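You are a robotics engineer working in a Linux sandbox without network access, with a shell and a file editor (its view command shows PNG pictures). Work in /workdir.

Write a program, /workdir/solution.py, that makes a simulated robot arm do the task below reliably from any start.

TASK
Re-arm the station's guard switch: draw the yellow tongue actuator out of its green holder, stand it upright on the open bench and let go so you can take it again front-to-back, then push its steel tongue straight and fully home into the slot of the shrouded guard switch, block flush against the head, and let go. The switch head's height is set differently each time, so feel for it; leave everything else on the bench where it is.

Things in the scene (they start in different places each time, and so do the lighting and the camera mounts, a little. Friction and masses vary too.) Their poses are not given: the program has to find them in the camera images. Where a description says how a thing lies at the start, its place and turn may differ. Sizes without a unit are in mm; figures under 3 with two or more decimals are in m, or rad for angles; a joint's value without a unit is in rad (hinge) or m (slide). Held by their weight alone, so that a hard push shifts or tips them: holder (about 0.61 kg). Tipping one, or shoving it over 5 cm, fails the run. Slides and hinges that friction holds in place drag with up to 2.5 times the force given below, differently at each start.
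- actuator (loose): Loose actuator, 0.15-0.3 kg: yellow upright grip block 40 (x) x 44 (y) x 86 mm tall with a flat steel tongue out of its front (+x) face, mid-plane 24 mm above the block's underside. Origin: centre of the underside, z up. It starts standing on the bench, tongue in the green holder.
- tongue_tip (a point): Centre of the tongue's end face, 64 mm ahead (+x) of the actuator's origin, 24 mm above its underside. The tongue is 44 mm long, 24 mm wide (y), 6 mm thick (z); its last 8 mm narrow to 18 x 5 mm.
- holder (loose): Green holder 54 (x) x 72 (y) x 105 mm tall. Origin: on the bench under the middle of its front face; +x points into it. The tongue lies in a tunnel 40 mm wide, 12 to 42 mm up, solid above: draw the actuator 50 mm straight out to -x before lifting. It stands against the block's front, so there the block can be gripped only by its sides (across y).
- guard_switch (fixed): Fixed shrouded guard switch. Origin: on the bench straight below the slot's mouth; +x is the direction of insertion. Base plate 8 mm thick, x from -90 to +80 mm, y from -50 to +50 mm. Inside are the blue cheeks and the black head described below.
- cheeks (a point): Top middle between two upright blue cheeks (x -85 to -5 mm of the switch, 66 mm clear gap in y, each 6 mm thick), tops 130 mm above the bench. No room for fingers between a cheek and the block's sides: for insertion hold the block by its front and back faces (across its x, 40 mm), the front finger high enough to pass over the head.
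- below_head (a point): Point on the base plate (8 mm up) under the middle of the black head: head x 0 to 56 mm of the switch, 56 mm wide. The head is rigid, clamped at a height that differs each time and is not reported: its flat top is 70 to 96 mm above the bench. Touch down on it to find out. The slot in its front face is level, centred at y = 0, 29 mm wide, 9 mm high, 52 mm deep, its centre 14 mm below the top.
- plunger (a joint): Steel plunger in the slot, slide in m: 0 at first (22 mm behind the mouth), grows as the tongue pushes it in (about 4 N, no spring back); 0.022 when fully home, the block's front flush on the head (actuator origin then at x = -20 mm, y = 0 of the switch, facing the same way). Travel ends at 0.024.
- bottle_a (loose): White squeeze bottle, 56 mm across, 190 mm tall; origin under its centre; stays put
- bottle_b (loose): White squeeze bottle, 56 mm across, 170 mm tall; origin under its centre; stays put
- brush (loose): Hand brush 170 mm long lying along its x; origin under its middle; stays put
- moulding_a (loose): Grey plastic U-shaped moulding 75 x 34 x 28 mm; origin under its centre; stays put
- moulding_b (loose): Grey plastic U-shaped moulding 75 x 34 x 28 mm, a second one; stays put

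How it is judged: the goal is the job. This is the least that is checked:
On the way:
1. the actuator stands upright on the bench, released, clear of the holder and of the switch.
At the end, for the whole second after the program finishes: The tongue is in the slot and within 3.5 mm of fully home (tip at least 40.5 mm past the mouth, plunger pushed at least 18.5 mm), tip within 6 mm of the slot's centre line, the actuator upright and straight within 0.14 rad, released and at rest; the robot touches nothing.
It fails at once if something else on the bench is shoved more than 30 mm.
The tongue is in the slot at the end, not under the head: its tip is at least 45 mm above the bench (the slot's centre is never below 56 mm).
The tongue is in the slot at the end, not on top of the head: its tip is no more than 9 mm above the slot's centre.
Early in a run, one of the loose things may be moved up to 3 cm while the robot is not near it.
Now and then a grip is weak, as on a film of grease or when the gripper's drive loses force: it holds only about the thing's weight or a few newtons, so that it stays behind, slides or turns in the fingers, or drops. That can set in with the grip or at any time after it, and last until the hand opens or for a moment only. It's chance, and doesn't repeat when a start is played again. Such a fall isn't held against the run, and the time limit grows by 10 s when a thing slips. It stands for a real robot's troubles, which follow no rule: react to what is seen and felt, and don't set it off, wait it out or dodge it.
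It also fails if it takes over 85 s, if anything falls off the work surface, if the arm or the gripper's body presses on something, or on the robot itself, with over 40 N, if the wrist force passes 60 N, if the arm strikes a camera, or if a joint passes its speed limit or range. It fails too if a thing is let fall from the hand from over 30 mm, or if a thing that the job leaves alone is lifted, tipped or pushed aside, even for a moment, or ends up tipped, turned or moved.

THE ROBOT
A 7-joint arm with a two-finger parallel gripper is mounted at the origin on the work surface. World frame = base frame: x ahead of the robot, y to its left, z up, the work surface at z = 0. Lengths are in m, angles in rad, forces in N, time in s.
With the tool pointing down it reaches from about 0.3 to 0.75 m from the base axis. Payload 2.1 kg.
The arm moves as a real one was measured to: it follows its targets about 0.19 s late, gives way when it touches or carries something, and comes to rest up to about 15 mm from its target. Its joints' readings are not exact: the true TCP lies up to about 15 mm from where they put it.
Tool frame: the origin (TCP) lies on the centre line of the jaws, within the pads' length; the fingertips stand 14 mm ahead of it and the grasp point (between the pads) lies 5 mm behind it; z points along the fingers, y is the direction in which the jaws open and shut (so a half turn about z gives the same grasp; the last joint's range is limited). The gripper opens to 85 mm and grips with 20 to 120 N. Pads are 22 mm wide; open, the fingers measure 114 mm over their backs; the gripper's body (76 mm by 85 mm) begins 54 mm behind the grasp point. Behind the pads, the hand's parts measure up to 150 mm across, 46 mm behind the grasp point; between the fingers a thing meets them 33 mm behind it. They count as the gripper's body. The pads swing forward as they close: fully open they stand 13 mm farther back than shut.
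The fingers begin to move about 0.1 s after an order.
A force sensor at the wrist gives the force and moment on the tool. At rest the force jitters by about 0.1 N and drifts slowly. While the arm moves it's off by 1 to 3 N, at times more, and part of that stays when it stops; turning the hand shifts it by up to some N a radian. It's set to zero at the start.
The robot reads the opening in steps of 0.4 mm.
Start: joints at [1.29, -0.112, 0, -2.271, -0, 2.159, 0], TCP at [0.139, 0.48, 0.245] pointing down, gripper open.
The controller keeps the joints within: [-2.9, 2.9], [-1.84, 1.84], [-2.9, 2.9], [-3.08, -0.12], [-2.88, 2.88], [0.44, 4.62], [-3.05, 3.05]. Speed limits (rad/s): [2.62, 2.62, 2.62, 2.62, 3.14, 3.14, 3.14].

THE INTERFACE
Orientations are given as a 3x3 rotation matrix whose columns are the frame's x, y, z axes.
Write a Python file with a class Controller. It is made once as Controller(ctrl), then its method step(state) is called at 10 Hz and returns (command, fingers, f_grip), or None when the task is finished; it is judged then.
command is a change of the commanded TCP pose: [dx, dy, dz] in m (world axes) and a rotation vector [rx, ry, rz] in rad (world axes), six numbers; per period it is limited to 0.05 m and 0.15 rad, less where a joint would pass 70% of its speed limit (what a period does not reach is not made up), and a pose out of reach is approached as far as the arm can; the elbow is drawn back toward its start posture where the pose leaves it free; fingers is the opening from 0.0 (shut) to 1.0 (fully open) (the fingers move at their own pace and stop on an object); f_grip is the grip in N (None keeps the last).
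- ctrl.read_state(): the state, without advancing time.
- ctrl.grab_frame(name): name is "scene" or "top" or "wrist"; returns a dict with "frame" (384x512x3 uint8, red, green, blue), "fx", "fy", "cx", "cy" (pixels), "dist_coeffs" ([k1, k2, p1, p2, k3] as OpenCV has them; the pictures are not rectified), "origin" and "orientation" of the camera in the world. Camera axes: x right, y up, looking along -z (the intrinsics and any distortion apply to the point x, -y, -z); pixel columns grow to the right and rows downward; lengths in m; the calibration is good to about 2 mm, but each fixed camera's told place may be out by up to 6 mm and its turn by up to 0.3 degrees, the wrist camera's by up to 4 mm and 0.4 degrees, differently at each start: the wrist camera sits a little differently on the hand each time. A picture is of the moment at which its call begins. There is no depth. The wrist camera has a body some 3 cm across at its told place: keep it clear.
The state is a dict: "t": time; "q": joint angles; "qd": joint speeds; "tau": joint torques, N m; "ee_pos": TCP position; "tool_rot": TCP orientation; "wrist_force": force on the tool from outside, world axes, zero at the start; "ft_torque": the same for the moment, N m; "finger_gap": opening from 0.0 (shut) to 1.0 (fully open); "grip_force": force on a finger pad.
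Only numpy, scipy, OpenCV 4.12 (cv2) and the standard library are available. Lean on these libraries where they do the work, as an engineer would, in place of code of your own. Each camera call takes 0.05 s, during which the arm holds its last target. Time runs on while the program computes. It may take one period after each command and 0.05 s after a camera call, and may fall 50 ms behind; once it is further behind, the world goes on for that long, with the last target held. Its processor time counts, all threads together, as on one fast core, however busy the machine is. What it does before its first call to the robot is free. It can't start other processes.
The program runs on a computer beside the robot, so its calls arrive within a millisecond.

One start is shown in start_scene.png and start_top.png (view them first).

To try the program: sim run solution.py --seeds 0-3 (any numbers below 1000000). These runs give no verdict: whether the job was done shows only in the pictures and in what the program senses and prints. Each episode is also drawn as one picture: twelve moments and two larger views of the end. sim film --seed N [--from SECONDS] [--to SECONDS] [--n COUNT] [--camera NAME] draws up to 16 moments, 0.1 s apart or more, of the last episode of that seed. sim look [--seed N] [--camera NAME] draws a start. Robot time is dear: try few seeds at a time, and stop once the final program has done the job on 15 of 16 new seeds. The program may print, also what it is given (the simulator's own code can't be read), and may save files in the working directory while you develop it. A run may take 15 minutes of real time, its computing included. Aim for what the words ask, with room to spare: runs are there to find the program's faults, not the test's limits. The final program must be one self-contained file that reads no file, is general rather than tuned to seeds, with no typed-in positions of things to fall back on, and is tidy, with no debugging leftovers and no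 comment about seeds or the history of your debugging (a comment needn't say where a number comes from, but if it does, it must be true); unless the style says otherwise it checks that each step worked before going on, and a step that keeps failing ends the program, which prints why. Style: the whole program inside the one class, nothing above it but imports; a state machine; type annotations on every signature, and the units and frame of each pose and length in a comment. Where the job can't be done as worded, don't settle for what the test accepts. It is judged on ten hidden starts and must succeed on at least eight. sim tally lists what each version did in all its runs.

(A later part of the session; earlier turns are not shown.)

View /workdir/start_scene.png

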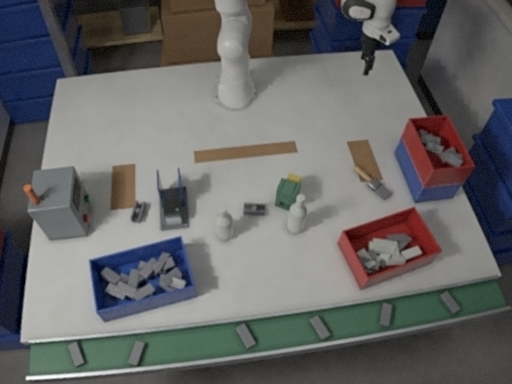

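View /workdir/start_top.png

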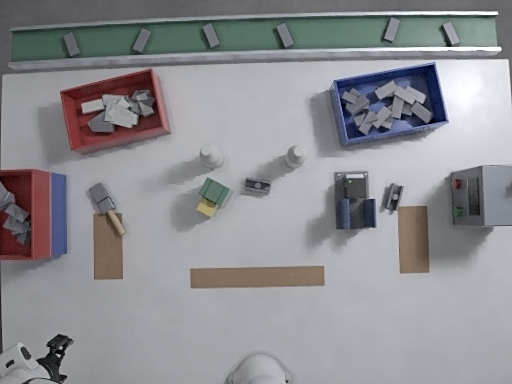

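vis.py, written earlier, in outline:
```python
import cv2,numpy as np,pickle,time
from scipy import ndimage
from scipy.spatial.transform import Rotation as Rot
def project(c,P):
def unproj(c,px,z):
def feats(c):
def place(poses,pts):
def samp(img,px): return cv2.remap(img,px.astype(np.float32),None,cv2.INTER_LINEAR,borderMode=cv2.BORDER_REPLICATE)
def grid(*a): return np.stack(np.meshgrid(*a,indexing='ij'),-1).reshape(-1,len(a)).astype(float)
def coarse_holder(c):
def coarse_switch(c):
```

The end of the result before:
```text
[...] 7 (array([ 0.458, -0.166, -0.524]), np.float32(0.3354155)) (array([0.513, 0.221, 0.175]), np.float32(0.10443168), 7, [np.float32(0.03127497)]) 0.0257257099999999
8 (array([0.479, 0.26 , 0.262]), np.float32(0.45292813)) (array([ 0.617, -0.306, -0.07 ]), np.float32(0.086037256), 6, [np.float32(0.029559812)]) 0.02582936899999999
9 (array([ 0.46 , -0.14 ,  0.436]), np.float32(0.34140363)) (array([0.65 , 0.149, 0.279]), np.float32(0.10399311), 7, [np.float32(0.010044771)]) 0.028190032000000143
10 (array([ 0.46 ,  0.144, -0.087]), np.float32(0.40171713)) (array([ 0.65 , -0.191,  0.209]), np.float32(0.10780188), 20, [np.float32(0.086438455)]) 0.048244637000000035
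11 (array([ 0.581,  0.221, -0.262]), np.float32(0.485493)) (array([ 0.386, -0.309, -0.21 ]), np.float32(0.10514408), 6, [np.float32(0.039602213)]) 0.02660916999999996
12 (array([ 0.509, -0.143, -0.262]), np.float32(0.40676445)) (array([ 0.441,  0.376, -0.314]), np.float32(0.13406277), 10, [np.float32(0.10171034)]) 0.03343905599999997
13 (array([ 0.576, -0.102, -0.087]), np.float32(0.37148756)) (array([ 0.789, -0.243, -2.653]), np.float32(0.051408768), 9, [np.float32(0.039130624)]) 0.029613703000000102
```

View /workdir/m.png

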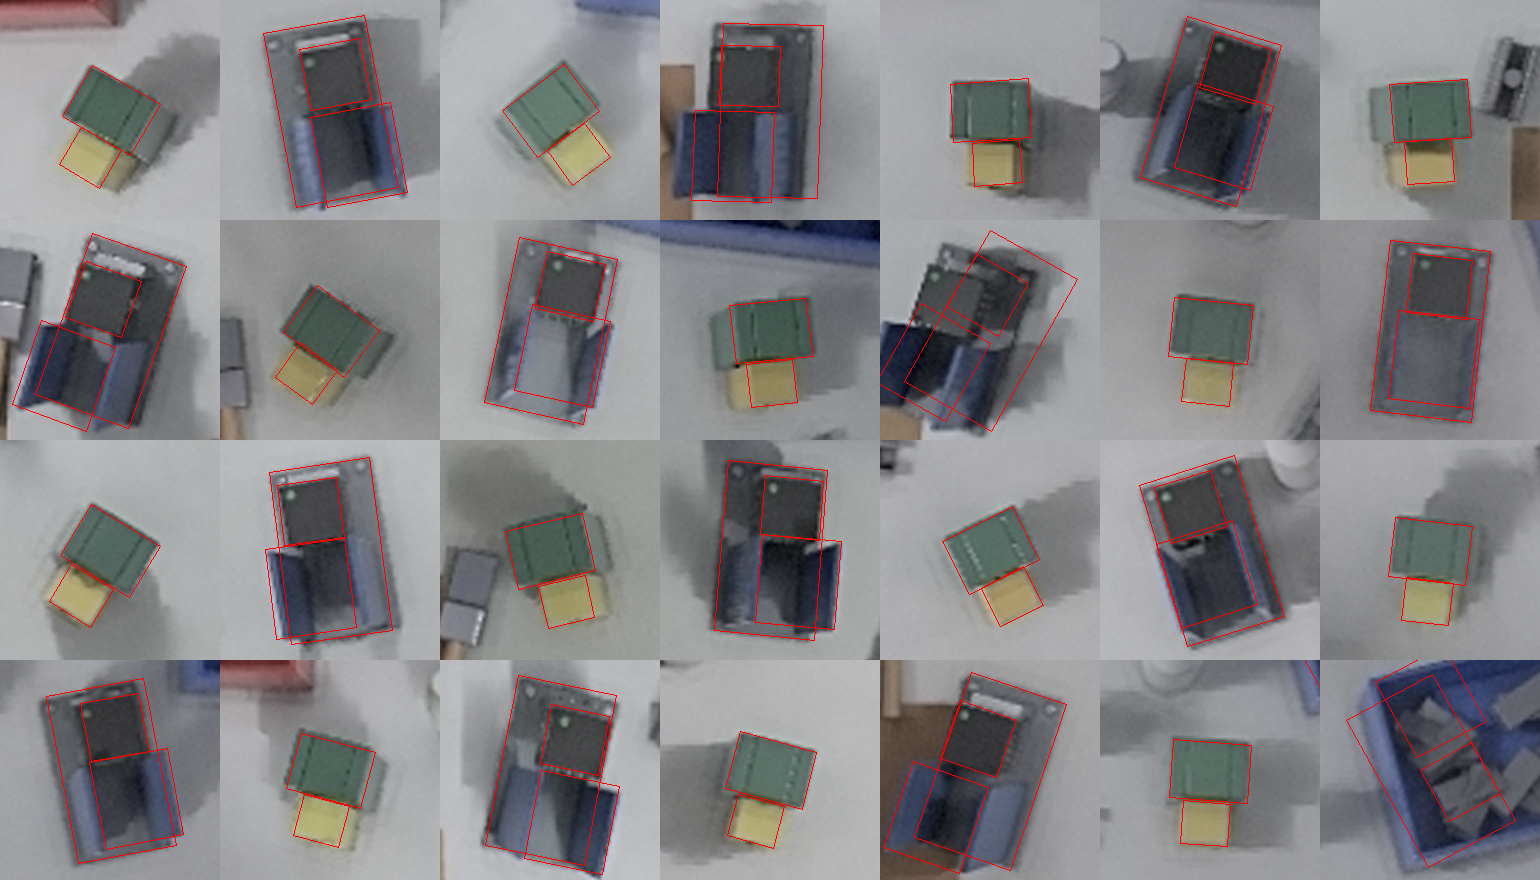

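```bash
cd /workdir; (cat vis.py; cat <<'E'
def down(y): return np.array([[np.cos(y),np.sin(y),0],[np.sin(y),-np.cos(y),0],[0,0,-1.]])
class Controller:
    def __init__(s,c): s.c=c; s.g=None; s.log=[]; s.fr=[]; s.f=1.0
    def step(s,st):
        s.st=st
        if s.g is None: s.p=st['ee_pos'].copy(); s.R=st['tool_rot'].copy(); s.g=s.run()
        p,R=s.p.copy(),s.R.copy()
        try: next(s.g)
        except StopIteration:
            pickle.dump((s.log,s.fr),open(f'data/p1_{s.id}.pkl','wb')); return None
        s.log.append((st,s.p.copy(),s.R.copy()))
        return np.r_[s.p-p,Rot.from_matrix(s.R@R.T).as_rotvec()],s.f,40
    def move(s,p,y,T,w=1.0):
        p0,R0=s.p.copy(),s.R.copy(); rv=Rot.from_matrix(down(y)@R0.T).as_rotvec(); n=int(T*10)
        for i in range(1,n+1):
            u=i/n; u=u*u*(3-2*u); s.p=p0+u*(p-p0); s.R=Rot.from_rotvec(rv*u).as_matrix()@R0; yield
        for i in range(int(w*10)): yield
    def snap(s,n): s.fr.append((n,s.c.grab_frame('wrist'),s.st))
    def run(s):
        c=s.c.grab_frame('top'); a=coarse_holder(c)[0]; b=coarse_switch(c)[0]; s.id=int(a[0]*1000); print(s.id,a,b)
        s.fr.append(('top',c,(a,b)))
        at=lambda h,*p: place(h[None],np.array([p]))[0,0]
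        yield from s.move(at(a,0,0,.25),a[2],2.5); s.snap('a')
        yield from s.move(at(a,0,0,.14),a[2],1.0); s.snap('a')
        for i in range(15): s.p=s.p+[-.001,0,0]; yield
        for i in range(15): s.p=s.p+[0,.001,0]; yield
        for i in range(15): s.p=s.p+[0,0,.001]; yield
        s.f=.47
        yield from s.move(at(a,-.1,0,.25),a[2],1.0,0)
        y=b[2]+(np.pi/2 if b[1]>0 else -np.pi/2)
        yield from s.move(at(b,-.13,0,.22),y,2.5); s.snap('s')
        yield from s.move(at(b,-.13,0,.16),y,0.8); s.snap('s')
        yield from s.move(at(b,-.05,0,.16),y,1.0); s.snap('s')
E
) > p1.py; sim run p1.py --seeds 0-1; python3 -c "
import cv2,numpy as np,pickle,glob
L=[]
for f in sorted(glob.glob('data/p1_*')):
    log,fr=pickle.load(open(f,'rb')); L+=[x[1]['frame'] for x in fr]
cv2.imwrite('m.png',np.vstack([np.hstack(L[i*3:i*3+3]) for i in range(4)])[...,::-1])
"; python3 -c "import matplotlib"
```

View /workdir/m.png

```text
seed 0: ran (19.9 s)
  peaks (forces smoothed over 0.04 s; joint_speed as a share of its limit): {'wrist_N': 0.92, 'joint_speed': 0.26}
  printed:
    608 [ 0.60831261  0.28834924 -0.52359878] [ 0.48331361 -0.20913528  0.17453293]
seed 1: ran (19.9 s)
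  peaks (forces smoothed over 0.04 s; joint_speed as a share of its limit): {'wrist_N': 1.15, 'joint_speed': 0.34}
  printed:
    567 [ 0.56765032 -0.19578745  0.61086524] [ 0.45368757  0.33494901 -0.035     ]
seed 0 drawn, picture: /workdir/pics/film_16_0.png
seed 1 drawn, picture: /workdir/pics/film_16_1.png
2 run
Traceback (most recent call last):
  File "<string>", line 1, in <module>
    import matplotlib
ModuleNotFoundError: No module named 'matplotlib'
```

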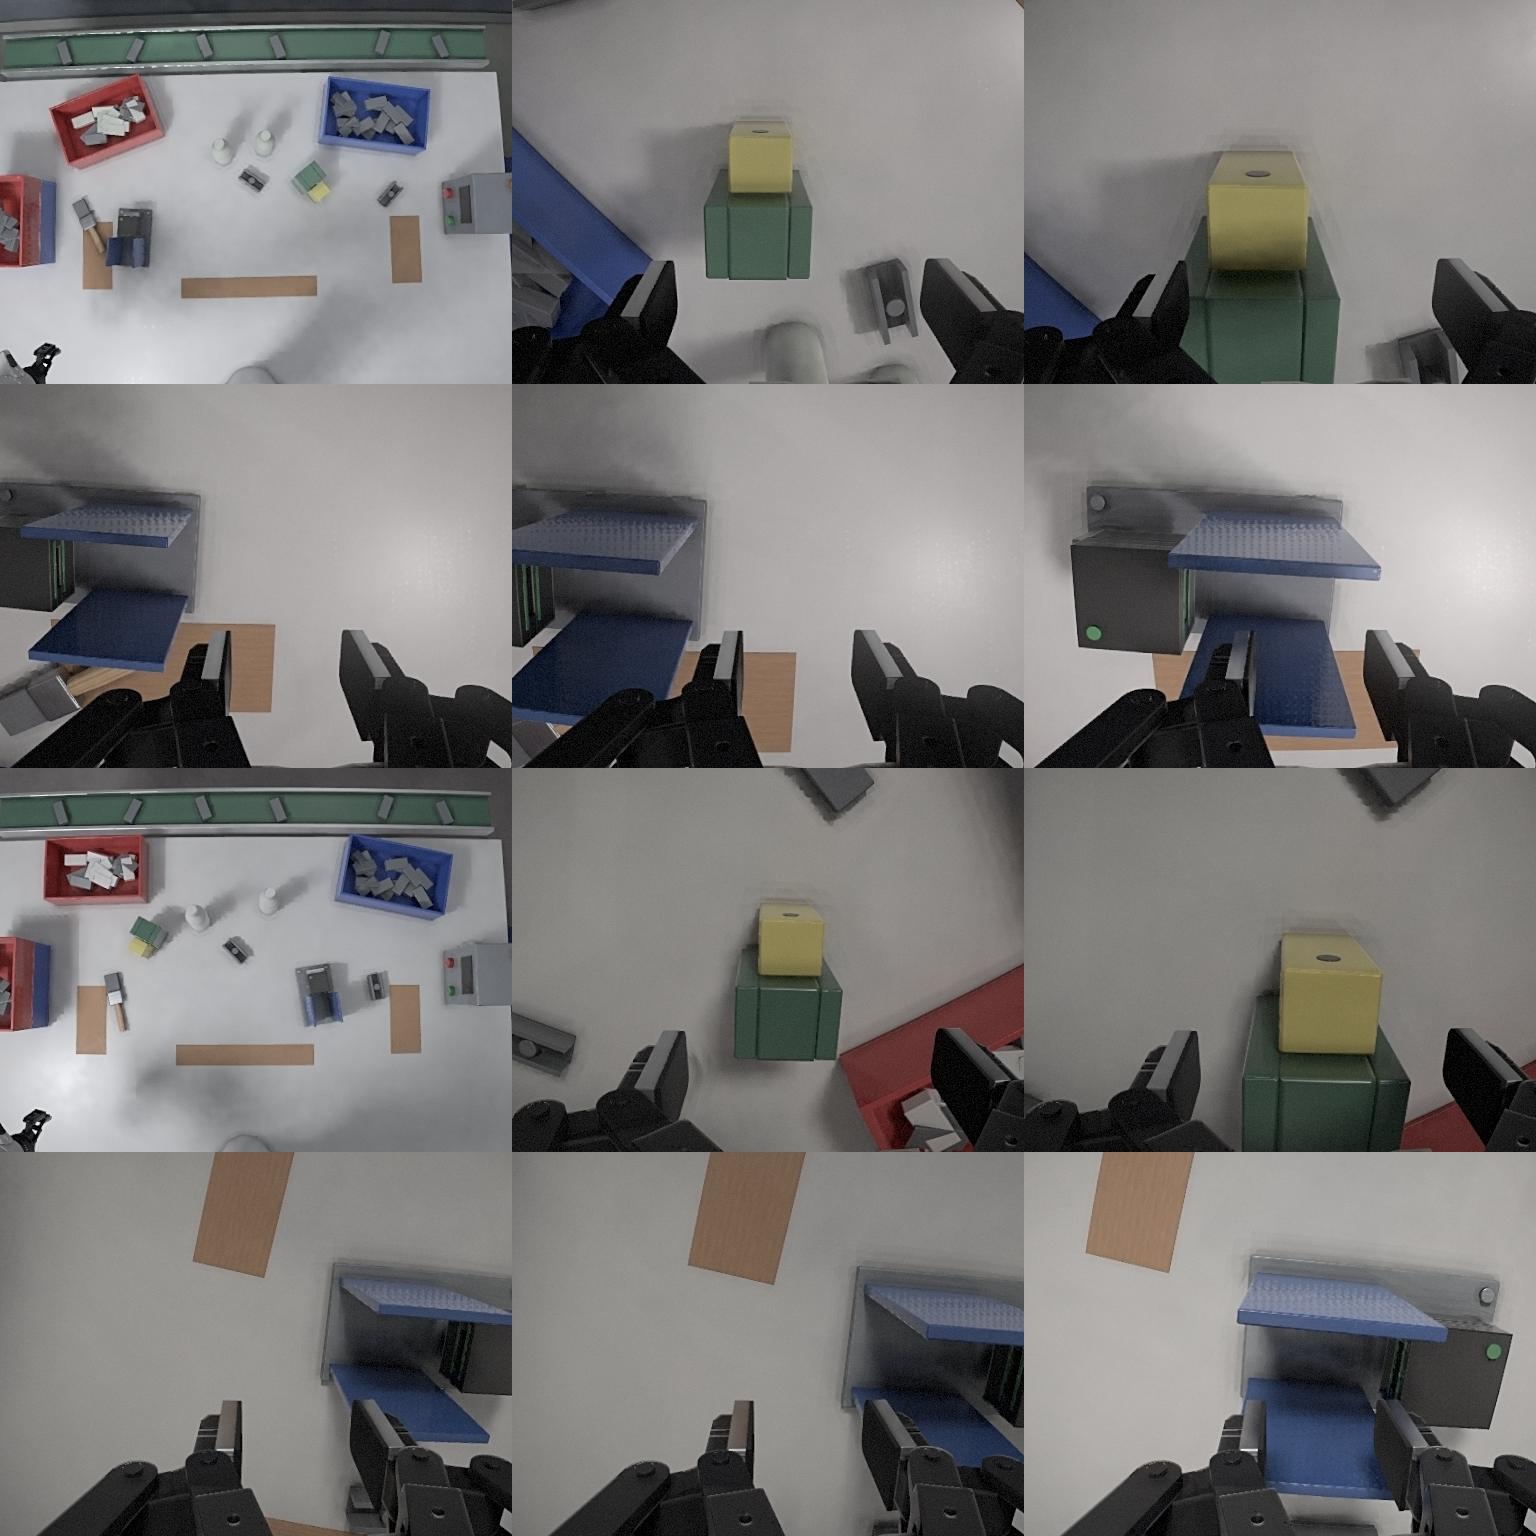

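```bash
cd /workdir; python3 -c "
from vis import *
np.set_printoptions(precision=1,suppress=True,linewidth=200)
log,fr=pickle.load(open('data/p1_567.pkl','rb'))
for i,(st,p,R) in enumerate(log):
  if i%2==0: print(round(st['t'],2),p*1000,(st['ee_pos']-log[max(i-1,0)][1])*1000,Rot.from_matrix(st['tool_rot']@R.T).as_rotvec()*1000,st['wrist_force'],round(st['finger_gap'],3))
log,fr=pickle.load(open('data/p1_608.pkl','rb'))
for i,(st,p,R) in enumerate(log):
  if i%5==0: print(round(st['t'],2),p*1000,(st['ee_pos']-log[max(i-1,0)][1])*1000,Rot.from_matrix(st['tool_rot']@R.T).as_rotvec()*1000,st['wrist_force'],round(st['finger_gap'],3))
"
```

```text
0.0 [140.8 477.7 246.2] [-2.   3.2 -0. ] [ 0.  -0.   3.2] [0. 0. 0.] 0.999
0.25 [155.8 453.9 246.3] [-7.1 12.1 -0.1] [ 0.1  0.1 25.6] [-0.2  0.2 -0.5] 0.999
0.45 [183.4 410.4 246.6] [-19.2  38.6  -1.8] [-3.2  2.9 47.4] [-1.3  1.1  0.2] 0.999
0.65 [220.8 351.4 246.9] [-26.4  59.6  -3.9] [-9.3  8.7 65.2] [-0.5  1.1 -1.4] 0.999
0.85 [265.5 280.9 247.3] [-28.   72.8  -3.2] [-9.   7.3 79.7] [-1.2  0.2 -0.7] 0.999
1.05 [314.8 203.1 247.7] [-28.7  79.3  -2.3] [-4.6  3.3 89.6] [-1.7  0.2  1.5] 0.999
1.25 [366.1 122.2 248.2] [-31.   79.7  -1.2] [-0.1  0.9 95. ] [-0.1  0.3  0.1] 0.999
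1.45 [416.7  42.4 248.7] [-35.3  77.1  -0.4] [ 9.6 -5.1 96.4] [ 2.1  1.2 -0.6] 0.999
1.65 [464.  -32.3 249.1] [-46.1  72.7   0.7] [24.6 -7.2 93.7] [-1.5  1.8 -0.7] 0.999
1.85 [505.4 -97.6 249.4] [-50.8  64.5   5.7] [ 23.1 -14.6  87.9] [0.4 0.2 3.3] 0.999
2.05 [ 538.2 -149.4  249.7] [-49.   55.5   8.4] [ 24.  -16.3  70.9] [-0.7 -0.1  0.5] 0.999
2.25 [ 559.9 -183.5  249.9] [-38.5  42.5   9. ] [ 16.9 -24.3  46.5] [ 1.4 -0.2 -0.6] 0.999
2.45 [ 567.7 -195.8  250. ] [-22.   22.1   6.2] [ -3.3 -30.6  17.4] [-0.2 -1.8  0.4] 0.999
2.65 [ 567.7 -195.8  250. ] [-6.6  1.6  1.6] [-18.1 -19.9  -2.5] [ 0.2 -0.4  0.6] 0.999
2.85 [ 567.7 -195.8  250. ] [-0.2 -2.1 -1.7] [-22.1 -13.1  -3.6] [-0.1 -0.1 -0. ] 0.999
3.05 [ 567.7 -195.8  250. ] [ 1.9 -0.5 -2.1] [-15.3 -14.7  -0.7] [-0.6 -0.3 -0. ] 0.999
3.25 [ 567.7 -195.8  250. ] [ 3.  -0.2 -2.8] [ -8.8 -16.5  -0.5] [-0.3  0.2 -0.2] 0.999
3.45 [ 567.7 -195.8  250. ] [ 4.   0.4 -3.6] [ -2.4 -18.    0.1] [-0.7  0.2  0.2] 0.999
3.7 [ 567.7 -195.8  238.6] [ 4.9  0.9 -1.3] [  2.2 -18.7   2.8] [-0.5 -0.2 -0.1] 0.999
3.9 [ 567.7 -195.8  211.3] [ 4.7  1.4 17.7] [  5.6 -16.6   4.9] [-0.8  0.1  0.5] 0.999
4.1 [ 567.7 -195.8  178.7] [ 1.6  2.5 35.1] [11.1 -3.3  4.5] [-0.9  0.   0.6] 0.999
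4.3 [ 567.7 -195.8  151.4] [ 0.6  1.5 34.6] [3.7 2.9 3.9] [ 0.4  0.  -0. ] 0.999
4.5 [ 567.7 -195.8  140. ] [-0.5  0.6 21.8] [-4.3 10.7  4.9] [-0.4  0.5  0.4] 0.999
4.7 [ 567.7 -195.8  140. ] [-1.1  0.2  4.1] [-6.1 16.1  5.5] [-0.1 -0.7 -1.1] 0.999
4.9 [ 567.7 -195.8  140. ] [-0.5  0.4  0.2] [-1.6 15.1  4.9] [-0.5 -0.1  0.1] 0.999
5.1 [ 567.7 -195.8  140. ] [-0.1  0.9 -0.5] [ 3.7 12.7  4. ] [-0.5  0.1 -0.1] 0.999
5.3 [ 567.7 -195.8  140. ] [ 0.3  1.7 -1.1] [ 8.8 10.9  3.9] [-0.5 -0.3  0.3] 0.999
5.5 [ 567.7 -195.8  140. ] [ 0.5  2.1 -1.7] [11.9  9.8  5.2] [-0.5 -0.3  0.2] 0.999
5.75 [ 565.7 -195.8  140. ] [ 1.5  2.  -2.3] [13.1  9.7  8.7] [-0.5  0.2  0.1] 0.999
5.95 [ 563.7 -195.8  140. ] [ 3.3  1.6 -2.6] [13.  10.2  9.7] [-0.7  0.  -0. ] 0.999
6.15 [ 561.7 -195.8  140. ] [ 5.   0.9 -2.7] [12.7 10.7  9.8] [-0.5 -0.   0.1] 0.999
6.35 [ 559.7 -195.8  140. ] [ 6.7  0.2 -2.4] [12.4 10.4  9.6] [-0.6 -0.2 -0.2] 0.999
6.55 [ 557.7 -195.8  140. ] [ 7.3 -0.  -2.3] [12.7 11.   9.7] [-0.4  0.2  0.1] 0.999
6.75 [ 555.7 -195.8  140. ] [ 7.3  0.  -2.4] [13.  11.2  9.6] [-0.2  0.   0.1] 0.999
6.95 [ 553.7 -195.8  140. ] [ 7.3  0.  -2.3] [13.2 11.2  9.6] [-0.5  0.1 -0. ] 0.999
7.15 [ 552.7 -194.8  140. ] [ 7.3  0.1 -2.3] [13.4 11.1  9.6] [-0.4  0.2  0.1] 0.999
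7.35 [ 552.7 -192.8  140. ] [ 5.6 -1.7 -2.2] [13.6 11.   9.4] [-0.8 -0.5  0.1] 0.999
7.55 [ 552.7 -190.8  140. ] [ 5.2 -1.6 -2.1] [13.9 11.   9.6] [-0.6 -0.4  0. ] 0.999
7.75 [ 552.7 -188.8  140. ] [ 5.3 -1.2 -2.1] [14.  10.9  9.9] [-0.5 -0.7  0.4] 0.999
7.95 [ 552.7 -186.8  140. ] [ 5.3 -1.2 -2.1] [14.  11.1  9.9] [-0.2 -0.2  0.1] 0.999
8.15 [ 552.7 -184.8  140. ] [ 5.3 -1.2 -2.1] [14.2 11.   9.7] [-0.3 -0.4  0.2] 0.999
8.35 [ 552.7 -182.8  140. ] [ 5.3 -1.2 -2.1] [14.2 11.2  9.9] [-0.6 -0.3  0. ] 0.999
8.55 [ 552.7 -180.8  140. ] [ 5.3 -1.1 -2.1] [14.3 11.1  9.9] [-0.5  0.   0.1] 0.999
8.75 [ 552.7 -180.8  142. ] [ 5.3 -0.2 -3.1] [14.3 11.3  9.8] [-0.3 -0.2  0.1] 0.999
8.95 [ 552.7 -180.8  144. ] [ 5.5  0.7 -4.2] [13.9 10.1 10. ] [-0.6 -0.1 -0.1] 0.999
9.15 [ 552.7 -180.8  146. ] [ 6.1  0.3 -4.2] [12.9  6.9  9.7] [-0.4 -0.1  0.2] 0.999
9.35 [ 552.7 -180.8  148. ] [ 6.6 -0.  -4.2] [11.9  3.8  9.7] [-0.6 -0.3 -0.1] 0.999
9.55 [ 552.7 -180.8  150. ] [ 7.2 -0.1 -4.4] [11.   0.8  9.7] [-0.3  0.2 -0. ] 0.999
9.75 [ 552.7 -180.8  152. ] [ 7.8 -0.2 -4.6] [10.1 -2.1  9.7] [-0.5 -0.1  0.3] 0.999
9.95 [ 552.7 -180.8  154. ] [ 8.3 -0.4 -4.8] [ 9.2 -5.1  9.8] [-0.8 -0.1 -0.2] 0.999
10.15 [ 550.8 -182.8  157.7] [ 8.9 -0.5 -5. ] [ 8.3 -8.   9.9] [-0.4 -0.2  0.2] 0.999
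10.35 [ 538.2 -196.4  175.5] [ 16.2   6.2 -12.6] [  7.  -11.4   9.3] [-0.2 -0.1 -0.1] 0.859
10.55 [ 519.2 -217.   202.5] [ 28.   16.1 -27.7] [  4.1 -13.1  -2.4] [-0.1 -0.4 -1.3] 0.515
10.75 [ 500.2 -237.5  229.5] [ 33.2  18.8 -32.3] [  3.5 -10.9 -11.6] [-0.1  0.7 -1.2] 0.47
10.95 [ 487.6 -251.1  247.3] [ 29.6  13.  -24.7] [  2.6 -12.5 -14.9] [0.1 0.6 1.5] 0.47
11.15 [ 485.  -250.4  249.9] [18.9  3.1 -9.2] [  2.  -16.3 -20.4] [-0.5 -0.6  0.1] 0.47
11.35 [ 479.3 -229.6  248.8] [ 14.2 -12.5   1.4] [  1.7 -20.3 -50.8] [-0.2 -0.1  0.5] 0.47
11.55 [ 468.9 -191.5  246.9] [ 18.3 -31.3  -0.5] [  7.3 -11.1 -90.8] [-0.6 -1.6  0.7] 0.47
11.75 [ 454.8 -139.8  244.3] [ 23.9 -45.1  -2. ] [  14.9    3.8 -123.2] [-0.  -1.6  0.3] 0.47
11.95 [437.9 -78.  241.1] [ 27.6 -53.6  -0.3] [  16.8   18.3 -140.1] [ 0.8 -1.1  1. ] 0.47
12.15 [419.3  -9.9 237.7] [ 28.8 -60.6   1.7] [   5.8   28.4 -139.4] [ 0.1 -0.2 -0.7] 0.47
12.35 [399.9  60.9 234.1] [ 28.7 -63.5   2.4] [  -3.4   30.5 -139.1] [ 1.2 -0.5 -0.8] 0.47
12.55 [380.8 130.9 230.6] [ 26.7 -62.5   2.9] [  -7.9   28.2 -137.5] [1.  0.3 1.9] 0.47
12.75 [362.9 196.3 227.2] [ 23.2 -59.8   3.6] [ -12.    21.6 -129.8] [-1.  -1.4  1.6] 0.47
12.95 [347.3 253.5 224.4] [ 18.6 -56.2   4.7] [ -15.1   10.5 -115.1] [1.2 1.  1.6] 0.47
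13.15 [334.9 298.8 222.1] [ 10.9 -52.9   5. ] [-18.7  -5.9 -92.7] [-0.4  1.7  1. ] 0.47
13.35 [326.7 328.7 220.5] [  5.1 -42.4   5.7] [-11.3  -9.3 -64.6] [ 0.8  0.3 -0.5] 0.47
13.55 [323.8 339.5 220. ] [ -0.1 -25.7   4.9] [  0.4   0.4 -29. ] [-0.3  1.   0.8] 0.47
13.75 [323.8 339.5 220. ] [-4.1 -8.2  2.5] [1.5 7.3 0.1] [0.7 0.5 0.3] 0.47
13.95 [323.8 339.5 220. ] [-4.  -3.8  1. ] [ 0.8 11.6  6.8] [-0.   0.4 -0.1] 0.47
14.15 [323.8 339.5 220. ] [-2.4 -4.9  1. ] [ 1.3 12.4  6.3] [0.5 0.2 0. ] 0.47
14.35 [323.8 339.5 220. ] [-2.5 -4.8  1.4] [ 1.6 12.1  6.7] [0.2 0.1 0.1] 0.47
14.55 [323.8 339.5 220. ] [-2.8 -4.5  1.6] [ 1.8 12.2  6.9] [ 0.1  0.3 -0.1] 0.47
14.8 [323.8 339.5 210.6] [-2.9 -4.6  4.2] [ 1.8 12.7  6.9] [ 0.1  0.3 -0.1] 0.47
15.0 [323.8 339.5 190. ] [-1.8 -3.5 18.5] [ 3.  11.2  6.9] [ 0.4 -0.3  0.9] 0.47
15.2 [323.8 339.5 169.4] [ 0.3 -1.3 27.2] [5.7 8.7 6.5] [ 0.1 -0.3 -0.4] 0.47
15.4 [323.8 339.5 160. ] [ 0.5 -1.4 20.4] [ 4.3 10.9  6.2] [0.8 0.  0.3] 0.47
15.6 [323.8 339.5 160. ] [-0.  -1.7  5.4] [ 1.1 16.1  6.4] [-0.2 -0.1 -0.7] 0.47
15.8 [323.8 339.5 160. ] [ 0.  -1.6  1.5] [-0.4 18.5  6.3] [ 0.2  0.1 -0.2] 0.47
16.0 [323.8 339.5 160. ] [ 0.  -1.3  1.6] [-0.  18.   6.5] [0.1 0.1 0. ] 0.47
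16.2 [323.8 339.5 160. ] [-0.  -1.3  1.7] [ 0.1 17.8  6.6] [-0.1  0.2 -0. ] 0.47
16.4 [323.8 339.5 160. ] [ 0.  -1.3  1.8] [ 0.1 17.7  6.6] [0.2 0.1 0. ] 0.47
16.65 [332.1 339.2 160. ] [-2.2 -1.2  1.9] [ 0.2 17.6  6.6] [0.1 0.3 0.1] 0.47
16.85 [351.9 338.5 160. ] [-15.   -2.1   2.1] [ 0.4 14.9  4.5] [-0.1  0.3 -0.5] 0.47
17.05 [375.6 337.7 160. ] [-25.6  -4.3   3.9] [ 2.   7.6 -8.8] [-0.2  0.1 -0.1] 0.47
17.25 [395.4 337.  160. ] [-26.7  -3.4   5.3] [  8.2   0.5 -15.6] [-0.1  0.1 -0.6] 0.47
17.45 [403.7 336.7 160. ] [-19.2  -1.8   4.3] [ 13.5  -4.  -16.7] [0.3 0.3 0.8] 0.47
17.65 [403.7 336.7 160. ] [-5.8 -0.6  2.2] [ 16.1  -5.9 -17.2] [ 0.2 -0.2 -0.1] 0.47
17.85 [403.7 336.7 160. ] [-1.8  0.7  0.5] [ 16.1  -5.1 -16.8] [0.4 0.5 0.1] 0.47
18.05 [403.7 336.7 160. ] [-1.6  0.8  0.5] [ 16.2  -5.1 -16.6] [0.2 0.3 0.2] 0.47
18.25 [403.7 336.7 160. ] [-1.4  0.6  0.5] [ 16.2  -5.1 -16.6] [0.3 0.1 0.3] 0.47
18.45 [403.7 336.7 160. ] [-1.   0.2  0.5] [ 16.1  -5.3 -16.9] [-0.1  0.4  0.2] 0.47
0.0 [141.  479.9 246.2] [-2.2  0.9 -0. ] [ 0.  -0.   8.5] [0. 0. 0.] 0.999
0.55 [206.9 452.9 246.7] [-27.3  13.2  -0.5] [  1.1   2.1 192.8] [-0.8  0.7 -1.1] 0.999
1.05 [331.5 401.8 247.8] [-47.   17.3  -0.8] [  9.5   8.3 304.9] [0.1 0.2 0.3] 0.999
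1.55 [469.6 345.2 248.9] [-51.3  14.4   3. ] [ 18.  -18.3 322.8] [0.6 0.3 0.4] 0.999
2.05 [576.1 301.6 249.7] [-40.1   5.8   3.1] [  2.4 -26.5 237.9] [ 2.7 -1.1  0.2] 0.999
2.55 [608.3 288.3 250. ] [-9.4 -5.7  1. ] [ -6.  -23.2  57.1] [ 1.2 -1.9 -0.1] 0.999
3.05 [608.3 288.3 250. ] [ 0.9 -2.4 -0.6] [  2.6 -18.5  15.9] [ 1.  -1.8  0.2] 0.999
3.55 [608.3 288.3 246.9] [ 0.7 -0.  -1.2] [ 16.5 -11.8  11.8] [ 0.9 -1.9 -0. ] 0.999
4.1 [608.3 288.3 178.7] [-1.2 -0.4 34.9] [ 9.8  7.3 10.9] [ 1.2 -2.1  0.8] 0.999
4.6 [608.3 288.3 140. ] [-1.  -0.9 11.2] [ 3.4 14.6  9.9] [ 1.3 -1.2 -0.7] 0.999
5.1 [608.3 288.3 140. ] [-0.8 -1.  -0. ] [ 2.5 16.1  9.9] [ 0.8 -1.7 -0.1] 0.999
5.6 [607.3 288.3 140. ] [-0.8 -0.9 -0.4] [ 2.5 16.2 10. ] [ 0.7 -1.9 -0.1] 0.999
6.15 [602.3 288.3 140. ] [ 3.7  0.3 -0.7] [ 2.3 16.   9.9] [ 1.  -1.7 -0. ] 0.999
6.65 [597.3 288.3 140. ] [ 6.   1.4 -2.4] [ 1.9 16.2  9.7] [ 1.1 -1.7 -0.1] 0.999
7.15 [593.3 289.3 140. ] [ 6.1  1.4 -2.1] [ 2.1 16.5  9.6] [ 1.  -1.4  0.1] 0.999
7.65 [593.3 294.3 140. ] [ 2.9 -0.9 -1.9] [ 2.1 16.8  9.8] [ 0.9 -1.8 -0.1] 0.999
8.15 [593.3 299.3 140. ] [ 0.9 -1.9 -2. ] [ 2.4 17.1  9.8] [ 0.9 -1.6  0. ] 0.999
8.65 [593.3 303.3 141. ] [-1.  -3.2 -2. ] [ 2.9 17.6  9.6] [ 1.  -2.2 -0.3] 0.999
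9.15 [593.3 303.3 146. ] [-1.  -1.4 -5.6] [ 3.8 15.2  9.7] [ 1.  -1.8 -0. ] 0.999
9.65 [593.3 303.3 151. ] [ 0.3 -0.4 -5.6] [6.7 8.1 9.9] [ 1.  -2.1  0.1] 0.999
10.15 [591.3 304.3 157.7] [ 1.5  0.3 -6.1] [ 9.7  1.8 10.1] [ 0.9 -1.4 -0.3] 0.999
10.65 [546.9 326.  216.6] [ 30.   -5.4 -31.4] [19.3 -4.3  8.9] [ 2.  -2.6  0.1] 0.47
11.15 [520.9 335.7 249.9] [17.5  4.4 -9. ] [22.8 -4.  15.7] [-0.1 -1.3  0. ] 0.47
11.65 [497.6 255.6 245.6] [17.7 40.7 -1.7] [ 7.  12.  99.5] [ 1.5 -0.9  0.9] 0.47
12.15 [453.4 104.4 237.7] [31.5 60.1  1. ] [ -0.7  27.3 150.7] [ 2.3 -1.8 -0.3] 0.47
12.65 [404.5 -63.3 228.9] [29.2 57.1  2.1] [  0.4  31.7 139.5] [ 0.6 -1.8  0.5] 0.47
13.15 [ 366.7 -192.6  222.1] [17.3 42.4  2.8] [ 8.5 21.8 88.3] [ 1.1 -3.3 -0.1] 0.47
13.65 [ 355.3 -231.7  220. ] [-0.2 13.8  2.6] [12.3  3.1  6.5] [-0.7 -2.8 -0.3] 0.47
14.15 [ 355.3 -231.7  220. ] [-4.1  2.4  0.8] [-4.  12.5 -3.5] [-0.  -1.7  0.1] 0.47
14.65 [ 355.3 -231.7  217.4] [-4.5  1.7  1.1] [-6.9 14.3 -2.7] [-0.  -2.2  0.1] 0.47
15.2 [ 355.3 -231.7  169.4] [-0.5 -0.8 26.8] [-10.2   8.4  -2.3] [ 0.3 -2.7  0.5] 0.47
15.7 [ 355.3 -231.7  160. ] [-1.1 -0.4  2.1] [-5.7 19.1 -1.9] [ 0.3 -2.3 -0.1] 0.47
16.2 [ 355.3 -231.7  160. ] [-1.  -0.7  1.7] [-5.6 18.9 -2.3] [ 0.2 -2.3 -0. ] 0.47
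16.75 [ 372.3 -228.7  160. ] [-8.7 -1.8  2.2] [-5.7 17.7 -2.5] [-0.2 -2.2  0.1] 0.47
17.25 [ 425.9 -219.3  160. ] [-28.6  -2.9   5.3] [-9.1  2.6 18.7] [-0.4 -2.5  0.5] 0.47
17.75 [ 434.1 -217.8  160. ] [-4.8 -2.5  1.3] [-12.9   0.1  20.5] [ 0.2 -2.2 -0.1] 0.47
18.25 [ 434.1 -217.8  160. ] [-3.4 -2.7  0.5] [-12.4   0.9  20.5] [-0.2 -2.4  0.1] 0.47
```

```bash
cd /workdir; cat > kin.py <<'E'
import numpy as np
from scipy.spatial.transform import Rotation as Rot
A=[0,0,0,.0825,-.0825,0,.088];Dd=[.333,0,.316,0,.384,0,0];AL=np.array([0,-1,1,1,-1,1,1])*np.pi/2
def fk(q):
    T=np.eye(4);o=[];z=[]
    for a,d,al,t in zip(A,Dd,AL,q):
        ca,sa,c,s=np.cos(al),np.sin(al),np.cos(t),np.sin(t)
        T=T@np.array([[c,-s,0,a],[s*ca,c*ca,-sa,-d*sa],[s*sa,c*sa,ca,d*ca],[0,0,0,1]]);o.append(T[:3,3]);z.append(T[:3,2])
    return T,np.array(o),np.array(z)
def jac(q,L):
    T,o,z=fk(q);p=T[:3,3]+L*T[:3,2]
    return np.r_[np.cross(z,p-o).T,z.T]
E
python3 -c "
from kin import *
import pickle
np.set_printoptions(precision=2,suppress=True,linewidth=200)
for n in (567,608):
 log,fr=pickle.load(open(f'data/p1_{n}.pkl','rb'))
 st=log[50][0];T=fk(st['q'])[0];d=T[:3,:3].T@(st['ee_pos']-T[:3,3]);print(d*1000,T[:3,:3].T@st['tool_rot'])
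 for i,(st,p,R) in enumerate(log):
  if i%4==0 and (28<i<102 or 136<i):
   _,p,R=log[i-1];e=np.r_[p-st['ee_pos'],Rot.from_matrix(R@st['tool_rot'].T).as_rotvec()]
   eq=np.linalg.pinv(jac(st['q'],d[2]))@e;Jf=jac(st['q'],.107)
   K=np.diag([40,30,50,25,35,25,10])+Jf.T@np.diag([750]*3+[15]*3)@Jf
   print(i,round(st['q'][2],3),(eq*1000).round(),K@eq,(st['qd']*1000).round())
"
```

```text
[  0.   -0.  266.4] [[ 1. -0.  0.]
 [ 0.  1. -0.]
 [-0.  0.  1.]]
32 -0.52 [ -3.   2.  -1.  14.   2. -31.  -4.] [-0.69 -0.88 -0.66  1.03  0.05 -0.86 -0.05] [-188.    0.  193.   14.   -0.    0.   -0.]
36 -0.442 [  1.  -2.  -3.   4. -12. -23.   8.] [-0.51 -0.45 -0.73  0.01 -0.56 -0.85  0.12] [-117.   -2.  121.    6.  -16.    1.   -1.]
40 -0.381 [ -1.  36.   2. -48.   7.  82.  -3.] [ -0.57  15.9    0.73 -13.39   0.06  -0.3    0.04] [-155.  122.  167. -148.   -1.  246.   -0.]
44 -0.314 [ -7.  29.   6. -24.  24.  59. -13.] [-1.08 10.09  0.41 -7.73  0.94  0.12 -0.06] [-136.  209.  156.  -98.   -1.  285.   -0.]
48 -0.265 [ -2.  -6.   1. -13.   8.  20.  -3.] [-0.75 -0.28 -0.55 -0.56  0.39  0.58  0.04] [-96.   0.  94.  -0.   0.  12.   0.]
52 -0.229 [  3.  -9.  -3. -13.  -6.  18.   6.] [-0.38 -0.9  -0.7  -0.2  -0.22  0.59  0.12] [-81.  -1.  85.   1.   1.   7.  -1.]
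56 -0.194 [  5. -13.  -6. -17. -12.  18.  15.] [-0.33 -1.51 -0.93 -0.21 -0.43  0.58  0.28] [-52.   1.  52.   0. -20.   3.   1.]
60 -0.171 [  6. -24.  -6. -33. -12.  23.  16.] [-0.42 -1.97 -1.06 -1.3  -0.43  0.45  0.31] [-62.  -5.  60.   1. -29.  -0.  13.]
64 -0.149 [  6. -30.  -6. -43. -12.  28.  16.] [-0.38 -1.9  -1.   -2.27 -0.44  0.34  0.3 ] [-53. -23.  52. -31. -24.  11.  11.]
68 -0.13 [  6. -30.  -6. -43. -12.  28.  16.] [-0.39 -1.91 -0.98 -2.28 -0.45  0.34  0.31] [-46. -26.  44. -39. -21.  12.   9.]
72 -0.113 [  8. -27.  -5. -38. -13.  27.  20.] [ 0.68 -1.81  0.05 -1.94 -0.44  0.37  0.34] [-34. -21.  43. -28. -18.   7.  17.]
76 -0.097 [  7. -26.  -5. -37. -13.  26.  20.] [ 0.56 -1.71 -0.05 -1.86 -0.44  0.39  0.35] [-19. -10.  40. -13. -16.   5.  28.]
80 -0.083 [  7. -26.  -5. -37. -13.  26.  21.] [ 0.61 -1.73  0.01 -1.86 -0.45  0.39  0.35] [-16.  -9.  34. -13. -12.   4.  24.]
84 -0.07 [  7. -26.  -5. -37. -13.  26.  21.] [ 0.58 -1.72 -0.01 -1.87 -0.45  0.39  0.36] [ -8.  -8.  26. -10.  -9.   3.  24.]
88 -0.061 [  5. -28.  -6. -33. -13.  19.  18.] [-0.32 -2.71 -0.86 -1.   -0.47  0.38  0.33] [-17. -16.  19.   0.  -8.   0.   7.]
92 -0.055 [  5. -27.  -5. -30. -13.  10.  18.] [-0.13 -2.63 -0.67 -1.06 -0.49  0.05  0.33] [-14. -16.  16.  -0.  -7.  -1.   3.]
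96 -0.049 [  5. -28.  -5. -28. -14.   2.  19.] [-0.19 -2.72 -0.71 -0.99 -0.5  -0.25  0.33] [-13. -15.  12.  -0.  -7.   0.   3.]
100 -0.044 [  5. -28.  -5. -25. -14.  -7.  19.] [-0.21 -2.81 -0.72 -0.91 -0.52 -0.55  0.34] [-11. -16.  10.  -0.  -4.   1.   3.]
140 0.38 [ -1.  12.   9.   7. -14.  13.  23.] [ 0.98  0.61  1.51  0.85 -0.47  0.68  0.33] [ 132.    7. -140.   -1.  -33.    0.   18.]
144 0.33 [ -1.  13.   8.   7. -15.  14.  23.] [ 0.8   0.87  1.32  0.65 -0.49  0.67  0.34] [ 122.    7. -117.   -2.  -28.    0.   22.]
148 0.286 [ -1.  35.  11. -17. -19.  58.  27.] [ 0.79  7.19  1.76 -5.81 -0.66  0.56  0.37] [ 93.  88. -85.  -3. -43. 103.  38.]
152 0.255 [  0.  36.   9. -23. -23.  63.  29.] [ 1.    7.9   1.64 -6.94 -0.81  0.29  0.39] [  83.  215.  -78. -102.  -63.  283.   46.]
156 0.223 [  2.  -2.   6. -10. -17.  22.  25.] [ 1.1   0.21  1.31 -0.72 -0.62  0.57  0.35] [ 78.  -3. -78.   0. -11.   3.   8.]
160 0.194 [  2.  -1.   5. -10. -17.  22.  25.] [ 0.99  0.33  1.2  -0.83 -0.62  0.53  0.35] [ 68.   2. -67.  -1.  -6.   1.   2.]
164 0.167 [ -0.   3.   3.  -5. -18.  21.  23.] [ 0.34  0.51  0.53 -0.4  -0.68  0.62  0.33] [ 41.   1. -42.  -0.  -6.  -0.   1.]
168 0.133 [-15.  64. -14.  63. -23.   4. -20.] [-5.39  3.04 -5.46  5.52 -1.08  1.6  -0.34] [   0.  119. -139.  164.  -58.   -0.  -23.]
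172 0.075 [-10.  56. -10.  62. -16. -18. -25.] [-3.97  3.34 -4.08  4.28 -0.9   0.49 -0.5 ] [ -21.  220. -103.  244.  -13.   -1. -114.]
176 0.057 [  0.  11.  -1.  17. -14. -20.  -7.] [ 0.17  0.7   0.12  0.85 -0.76 -0.5  -0.32] [-0. 21. -0. 18. -1. -0. -0.]
180 0.056 [  1.  10.  -0.  16. -14. -20.  -6.] [ 0.29  0.66  0.23  0.77 -0.76 -0.52 -0.31] [ 0.  0. -5. -2. -1.  2. -1.]
[ -0.   -0.  266.4] [[ 1. -0. -0.]
 [ 0.  1. -0.]
 [ 0.  0.  1.]]
32 -0.227 [  1.  13.  -1.  26.  -0. -31.  17.] [ 0.72  0.45  0.51  1.06  0.13 -0.79  0.38] [-82.   2.  90.   4.  -0.   1.  10.]
36 -0.191 [  5.  13.  -3.  19. -10. -23.  19.] [ 1.    1.61  0.54 -0.04 -0.34 -0.79  0.36] [-48.  -0.  57.   1. -18.  -1.  13.]
40 -0.162 [  6.  30.  -1. -46.  -4.  79.  14.] [  0.97  18.36   1.46 -13.21  -0.19  -0.21   0.31] [ -61.  138.   77. -122.   -6.  228.    1.]
44 -0.133 [  7.  21.  -2. -26.  -4.  56.  14.] [ 1.04 10.75  1.05 -7.51 -0.12  0.18  0.29] [ -50.  172.   65. -107.   -7.  264.    1.]
48 -0.112 [  8.  -5.  -5. -13.  -7.  22.  17.] [ 1.1  -0.25  0.38 -0.34 -0.22  0.65  0.32] [-37.   2.  40.  -1. -22.   9.  14.]
52 -0.096 [  8.  -6.  -5. -13.  -8.  21.  18.] [ 1.16 -0.47  0.42 -0.23 -0.23  0.65  0.32] [-32.   1.  37.  -1. -23.   3.  13.]
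56 -0.081 [  9.  -9.  -5. -18.  -8.  22.  18.] [ 1.39 -0.69  0.6  -0.44 -0.23  0.62  0.33] [-19.   0.  23.  -1. -12.   1.   9.]
60 -0.071 [ 10. -21.  -5. -35.  -8.  28.  19.] [ 1.61 -1.02  0.77 -1.56 -0.23  0.49  0.33] [-15.   0.  25.  -1. -17.   2.  18.]
64 -0.061 [ 10. -30.  -5. -46.  -8.  30.  19.] [ 1.61 -2.05  0.75 -1.79 -0.23  0.45  0.33] [-11. -16.  22. -36. -14.  17.  15.]
68 -0.053 [ 10. -30.  -5. -47.  -9.  31.  19.] [ 1.63 -1.98  0.78 -1.92 -0.25  0.44  0.33] [ -9. -28.  18. -44. -11.  16.  13.]
72 -0.046 [ 10. -23.  -4. -35.  -9.  27.  20.] [ 2.04 -1.8   1.16 -1.16 -0.24  0.53  0.35] [ -2. -13.  16. -15.  -8.   3.  15.]
76 -0.04 [ 10. -17.  -5. -26.  -9.  23.  21.] [ 2.   -1.62  1.13 -0.58 -0.24  0.6   0.35] [  0.  -2.  16.   0. -10.  -1.  18.]
80 -0.034 [ 10. -12.  -5. -18.  -9.  20.  21.] [ 2.09 -1.52  1.21 -0.   -0.25  0.66  0.36] [ 1.  0. 15.  1. -8.  1. 16.]
84 -0.028 [ 11.  -7.  -5.  -9. -10.  17.  22.] [ 2.25 -1.42  1.34  0.59 -0.27  0.73  0.36] [ 0. -1. 13. -1. -5.  1. 15.]
88 -0.024 [  9. -10.  -5.  -5. -10.  10.  20.] [ 1.41 -2.95  0.59  1.7  -0.32  0.78  0.34] [ 0. -1.  2.  4. -4. -1.  3.]
92 -0.024 [  9. -11.  -5.  -4.  -9.   2.  19.] [ 1.34 -3.18  0.54  1.73 -0.3   0.49  0.34] [ -1. -15.   1.   2.  -1.  -1.   3.]
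96 -0.023 [  8. -11.  -5.  -2.  -9.  -6.  19.] [ 1.21 -3.24  0.45  1.78 -0.3   0.22  0.34] [ -0. -13.   2.   1.  -0.   0.   2.]
100 -0.022 [  8. -11.  -5.   0.  -9. -14.  19.] [ 1.12 -3.32  0.38  1.81 -0.3  -0.07  0.34] [ -2. -12.   2.   3.  -1.   2.   2.]
140 -0.345 [  4.  10.  -8.   5.  11.  15. -15.] [-0.25  0.45 -0.87  0.77  0.43  0.72 -0.2 ] [-119.   16.  131.   -1.   16.    3.  -16.]
144 -0.298 [  4.  10.  -9.   5.  15.  15. -16.] [-0.16  0.53 -0.86  0.65  0.62  0.73 -0.2 ] [-112.   12.  109.    1.   44.    4.  -35.]
148 -0.259 [  5.  33. -13. -22.  17.  62. -18.] [-0.11  6.45 -1.46 -5.96  0.69  0.62 -0.22] [-83.  94.  73.  -5.  47. 118. -39.]
152 -0.233 [  4.  37. -11. -25.  20.  67. -20.] [-0.23  7.26 -1.37 -7.03  0.8   0.36 -0.23] [ -72.  229.   61. -112.   59.  309.  -45.]
156 -0.206 [  2.  -4.  -7. -12.  17.  23. -19.] [-0.33  0.04 -0.81 -0.84  0.71  0.57 -0.22] [-71.   1.  72.  -1.  23.  -1. -17.]
160 -0.18 [  3.  -3.  -7. -12.  17.  23. -19.] [-0.27  0.22 -0.76 -0.99  0.72  0.53 -0.22] [-61.   1.  62.  -0.  19.   2. -12.]
164 -0.154 [  5.   3.  -5.  -7.  19.  23. -16.] [ 0.29  0.5  -0.2  -0.58  0.79  0.64 -0.2 ] [-38.  -1.  39.  -1.  13.   1.  -7.]
168 -0.121 [19. 71. 14. 63. 30. 12. 19.] [5.12 3.04 4.88 5.87 1.33 1.92 0.34] [ -0. 148. 143. 179.  82.   1.  -0.]
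172 -0.064 [13. 60. 12. 58. 22. -4. 28.] [4.19 3.33 4.25 4.45 1.17 0.98 0.58] [ 24. 244. 100. 256.  29.   1. 100.]
176 -0.047 [ 3.  9.  2. 11. 18. -7. 12.] [ 0.68  0.5   0.68  0.76  0.98 -0.04  0.43] [-1. 25. -0. 19.  2.  1. -2.]
180 -0.046 [ 2.  8.  2. 10. 18. -7. 12.] [ 0.55  0.46  0.55  0.68  0.97 -0.06  0.42] [ 0. -1.  6.  0.  0. -2.  5.]
```

```bash
cd /workdir; cat > arm.py <<'E'
from kin import *
import pickle
Q0=np.array([1.29,-.112,0,-2.271,0,2.159,0])
class Arm:
    def __init__(s,q=Q0,delay=.02,fr=(.7,1.3,.7,1.2,.5,.6,.3),ds=1.,ramp=1,arm=.15):
        s.q=np.array(q,float);s.qd=np.zeros(7);s.qc=s.q.copy();s.dt=.005;s.buf=[s.q.copy()]*int(delay/s.dt);s.fr=np.array(fr);s.ds=ds;s.ramp=ramp;s.arm=arm;s.t=0;s.F=lambda p:np.zeros(3)
        s.p,s.R=s.pose(s.q)
    def pose(s,q): T=fk(q)[0];return T[:3,3]+.2664*T[:3,2],T[:3,:3]
    def state(s): p,R=s.pose(s.q);return dict(t=s.t,q=s.q.copy(),qd=s.qd.copy(),ee_pos=p,tool_rot=R,wrist_force=s.F(p))
    def step(s,c):
        s.p=s.p+c[:3];s.R=Rot.from_rotvec(c[3:]).as_matrix()@s.R;q0=s.qc.copy()
        J=jac(s.qc,.2664);s.qc=s.qc+.04*(np.eye(7)-np.linalg.pinv(J)@J)@(np.eye(7)[2]*-s.qc[2])*2
        for i in range(3):
            p,R=s.pose(s.qc);s.qc=s.qc+np.linalg.pinv(jac(s.qc,.2664))@np.r_[s.p-p,Rot.from_matrix(s.R@R.T).as_rotvec()]
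        T,o,z=fk(s.q);Jf=jac(s.q,.107);Jt=jac(s.q,.2664);qs=s.q.copy();ps=s.pose(qs)[0]
        K=np.diag([40,30,50,25,35,25,10])+Jf.T@np.diag([750]*3+[15]*3)@Jf
        D=s.ds*(np.diag([4,6,5,5,3,2,1])+Jf.T@np.diag([37]*3+[2]*3)@Jf)
        M=np.eye(7)*s.arm
        for n,m,p in((2,3,(o[1]+o[2])/2),(3,2.5,o[2]),(4,2.6,o[3]),(5,2.4,(o[3]+2*o[4])/3),(6,1.8,o[5]),(7,1.9,o[6]+.12*z[6])):
            Jm=np.cross(z,p-o).T;Jm[:,n:]=0;M=M+m*Jm.T@Jm
        Ai=np.linalg.inv(M+s.dt*D)*s.dt;f=np.zeros(7);dg=np.diag(Ai)
        for k in range(20):
            s.buf.append(q0+(s.qc-q0)*((k+1)/20 if s.ramp else 1));qc=s.buf.pop(0)
            v=Ai@(M@s.qd/s.dt+K@(qc-s.q)+Jt[:3].T@s.F(ps+Jt[:3]@(s.q-qs))+f)
            for it in range(3):
                for j in range(7):
                    n=min(max(f[j]-v[j]/dg[j],-s.fr[j]),s.fr[j]);v=v+Ai[:,j]*(n-f[j]);f[j]=n
            s.qd=v;s.q=s.q+v*s.dt
        s.t+=.1
if __name__=='__main__':
  for kw in [dict(delay=d,ramp=r,ds=ds) for r in(0,1) for d in(0,.02,.05) for ds in(.8,1,1.3)]:
    E=[]
    for n in(567,608):
        log,_=pickle.load(open(f'data/p1_{n}.pkl','rb'));a=Arm(log[0][0]['q'],**kw)
        for st,p,R in log:
            x=a.state();E.append(np.r_[x['ee_pos']-st['ee_pos'],Rot.from_matrix(x['tool_rot']@st['tool_rot'].T).as_rotvec(),x['q'][2]-st['q'][2]]);a.step(np.r_[p-a.p,Rot.from_matrix(R@a.R.T).as_rotvec()])
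    print(kw,(np.sqrt(np.mean(np.square(E),0))*1000).round(1))
E
OMP_NUM_THREADS=1 python3 arm.py
```

```text
{'delay': 0, 'ramp': 0, 'ds': 0.8} [15.1 22.7  8.3  6.4  7.8 41.4 25.7]
{'delay': 0, 'ramp': 0, 'ds': 1} [13.9 21.2  7.7  6.2  7.7 35.9 24. ]
{'delay': 0, 'ramp': 0, 'ds': 1.3} [12.1 18.9  6.8  6.2  7.8 27.8 21.6]
{'delay': 0.02, 'ramp': 0, 'ds': 0.8} [13.7 20.4  7.5  6.2  7.6 37.  23.4]
{'delay': 0.02, 'ramp': 0, 'ds': 1} [12.5 18.9  6.9  6.1  7.5 31.5 21.8]
{'delay': 0.02, 'ramp': 0, 'ds': 1.3} [10.7 16.7  6.   6.1  7.7 23.4 19.5]
{'delay': 0.05, 'ramp': 0, 'ds': 0.8} [11.3 16.6  6.3  5.9  7.1 28.9 19.5]
{'delay': 0.05, 'ramp': 0, 'ds': 1} [10.  15.1  5.6  5.8  7.1 23.5 18.1]
{'delay': 0.05, 'ramp': 0, 'ds': 1.3} [ 8.3 12.9  4.8  5.8  7.3 15.6 16.2]
{'delay': 0, 'ramp': 1, 'ds': 0.8} [11.4 16.8  6.3  5.9  7.1 29.2 19.8]
{'delay': 0, 'ramp': 1, 'ds': 1} [10.2 15.3  5.7  5.8  7.1 23.7 18.3]
{'delay': 0, 'ramp': 1, 'ds': 1.3} [ 8.4 13.1  4.8  5.8  7.3 15.8 16.4]
{'delay': 0.02, 'ramp': 1, 'ds': 0.8} [ 9.9 14.3  5.5  5.7  6.8 24.  17.4]
{'delay': 0.02, 'ramp': 1, 'ds': 1} [ 8.6 12.8  4.9  5.6  6.8 18.5 16.2]
{'delay': 0.02, 'ramp': 1, 'ds': 1.3} [ 6.9 10.6  4.   5.7  7.1 10.7 14.5]
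{'delay': 0.05, 'ramp': 1, 'ds': 0.8} [ 7.6 10.6  4.3  5.4  6.4 16.1 14.4]
{'delay': 0.05, 'ramp': 1, 'ds': 1} [ 6.4  9.1  3.6  5.4  6.5 10.8 13.5]
{'delay': 0.05, 'ramp': 1, 'ds': 1.3} [ 4.7  6.9  2.8  5.6  6.9  4.3 12.6]
```

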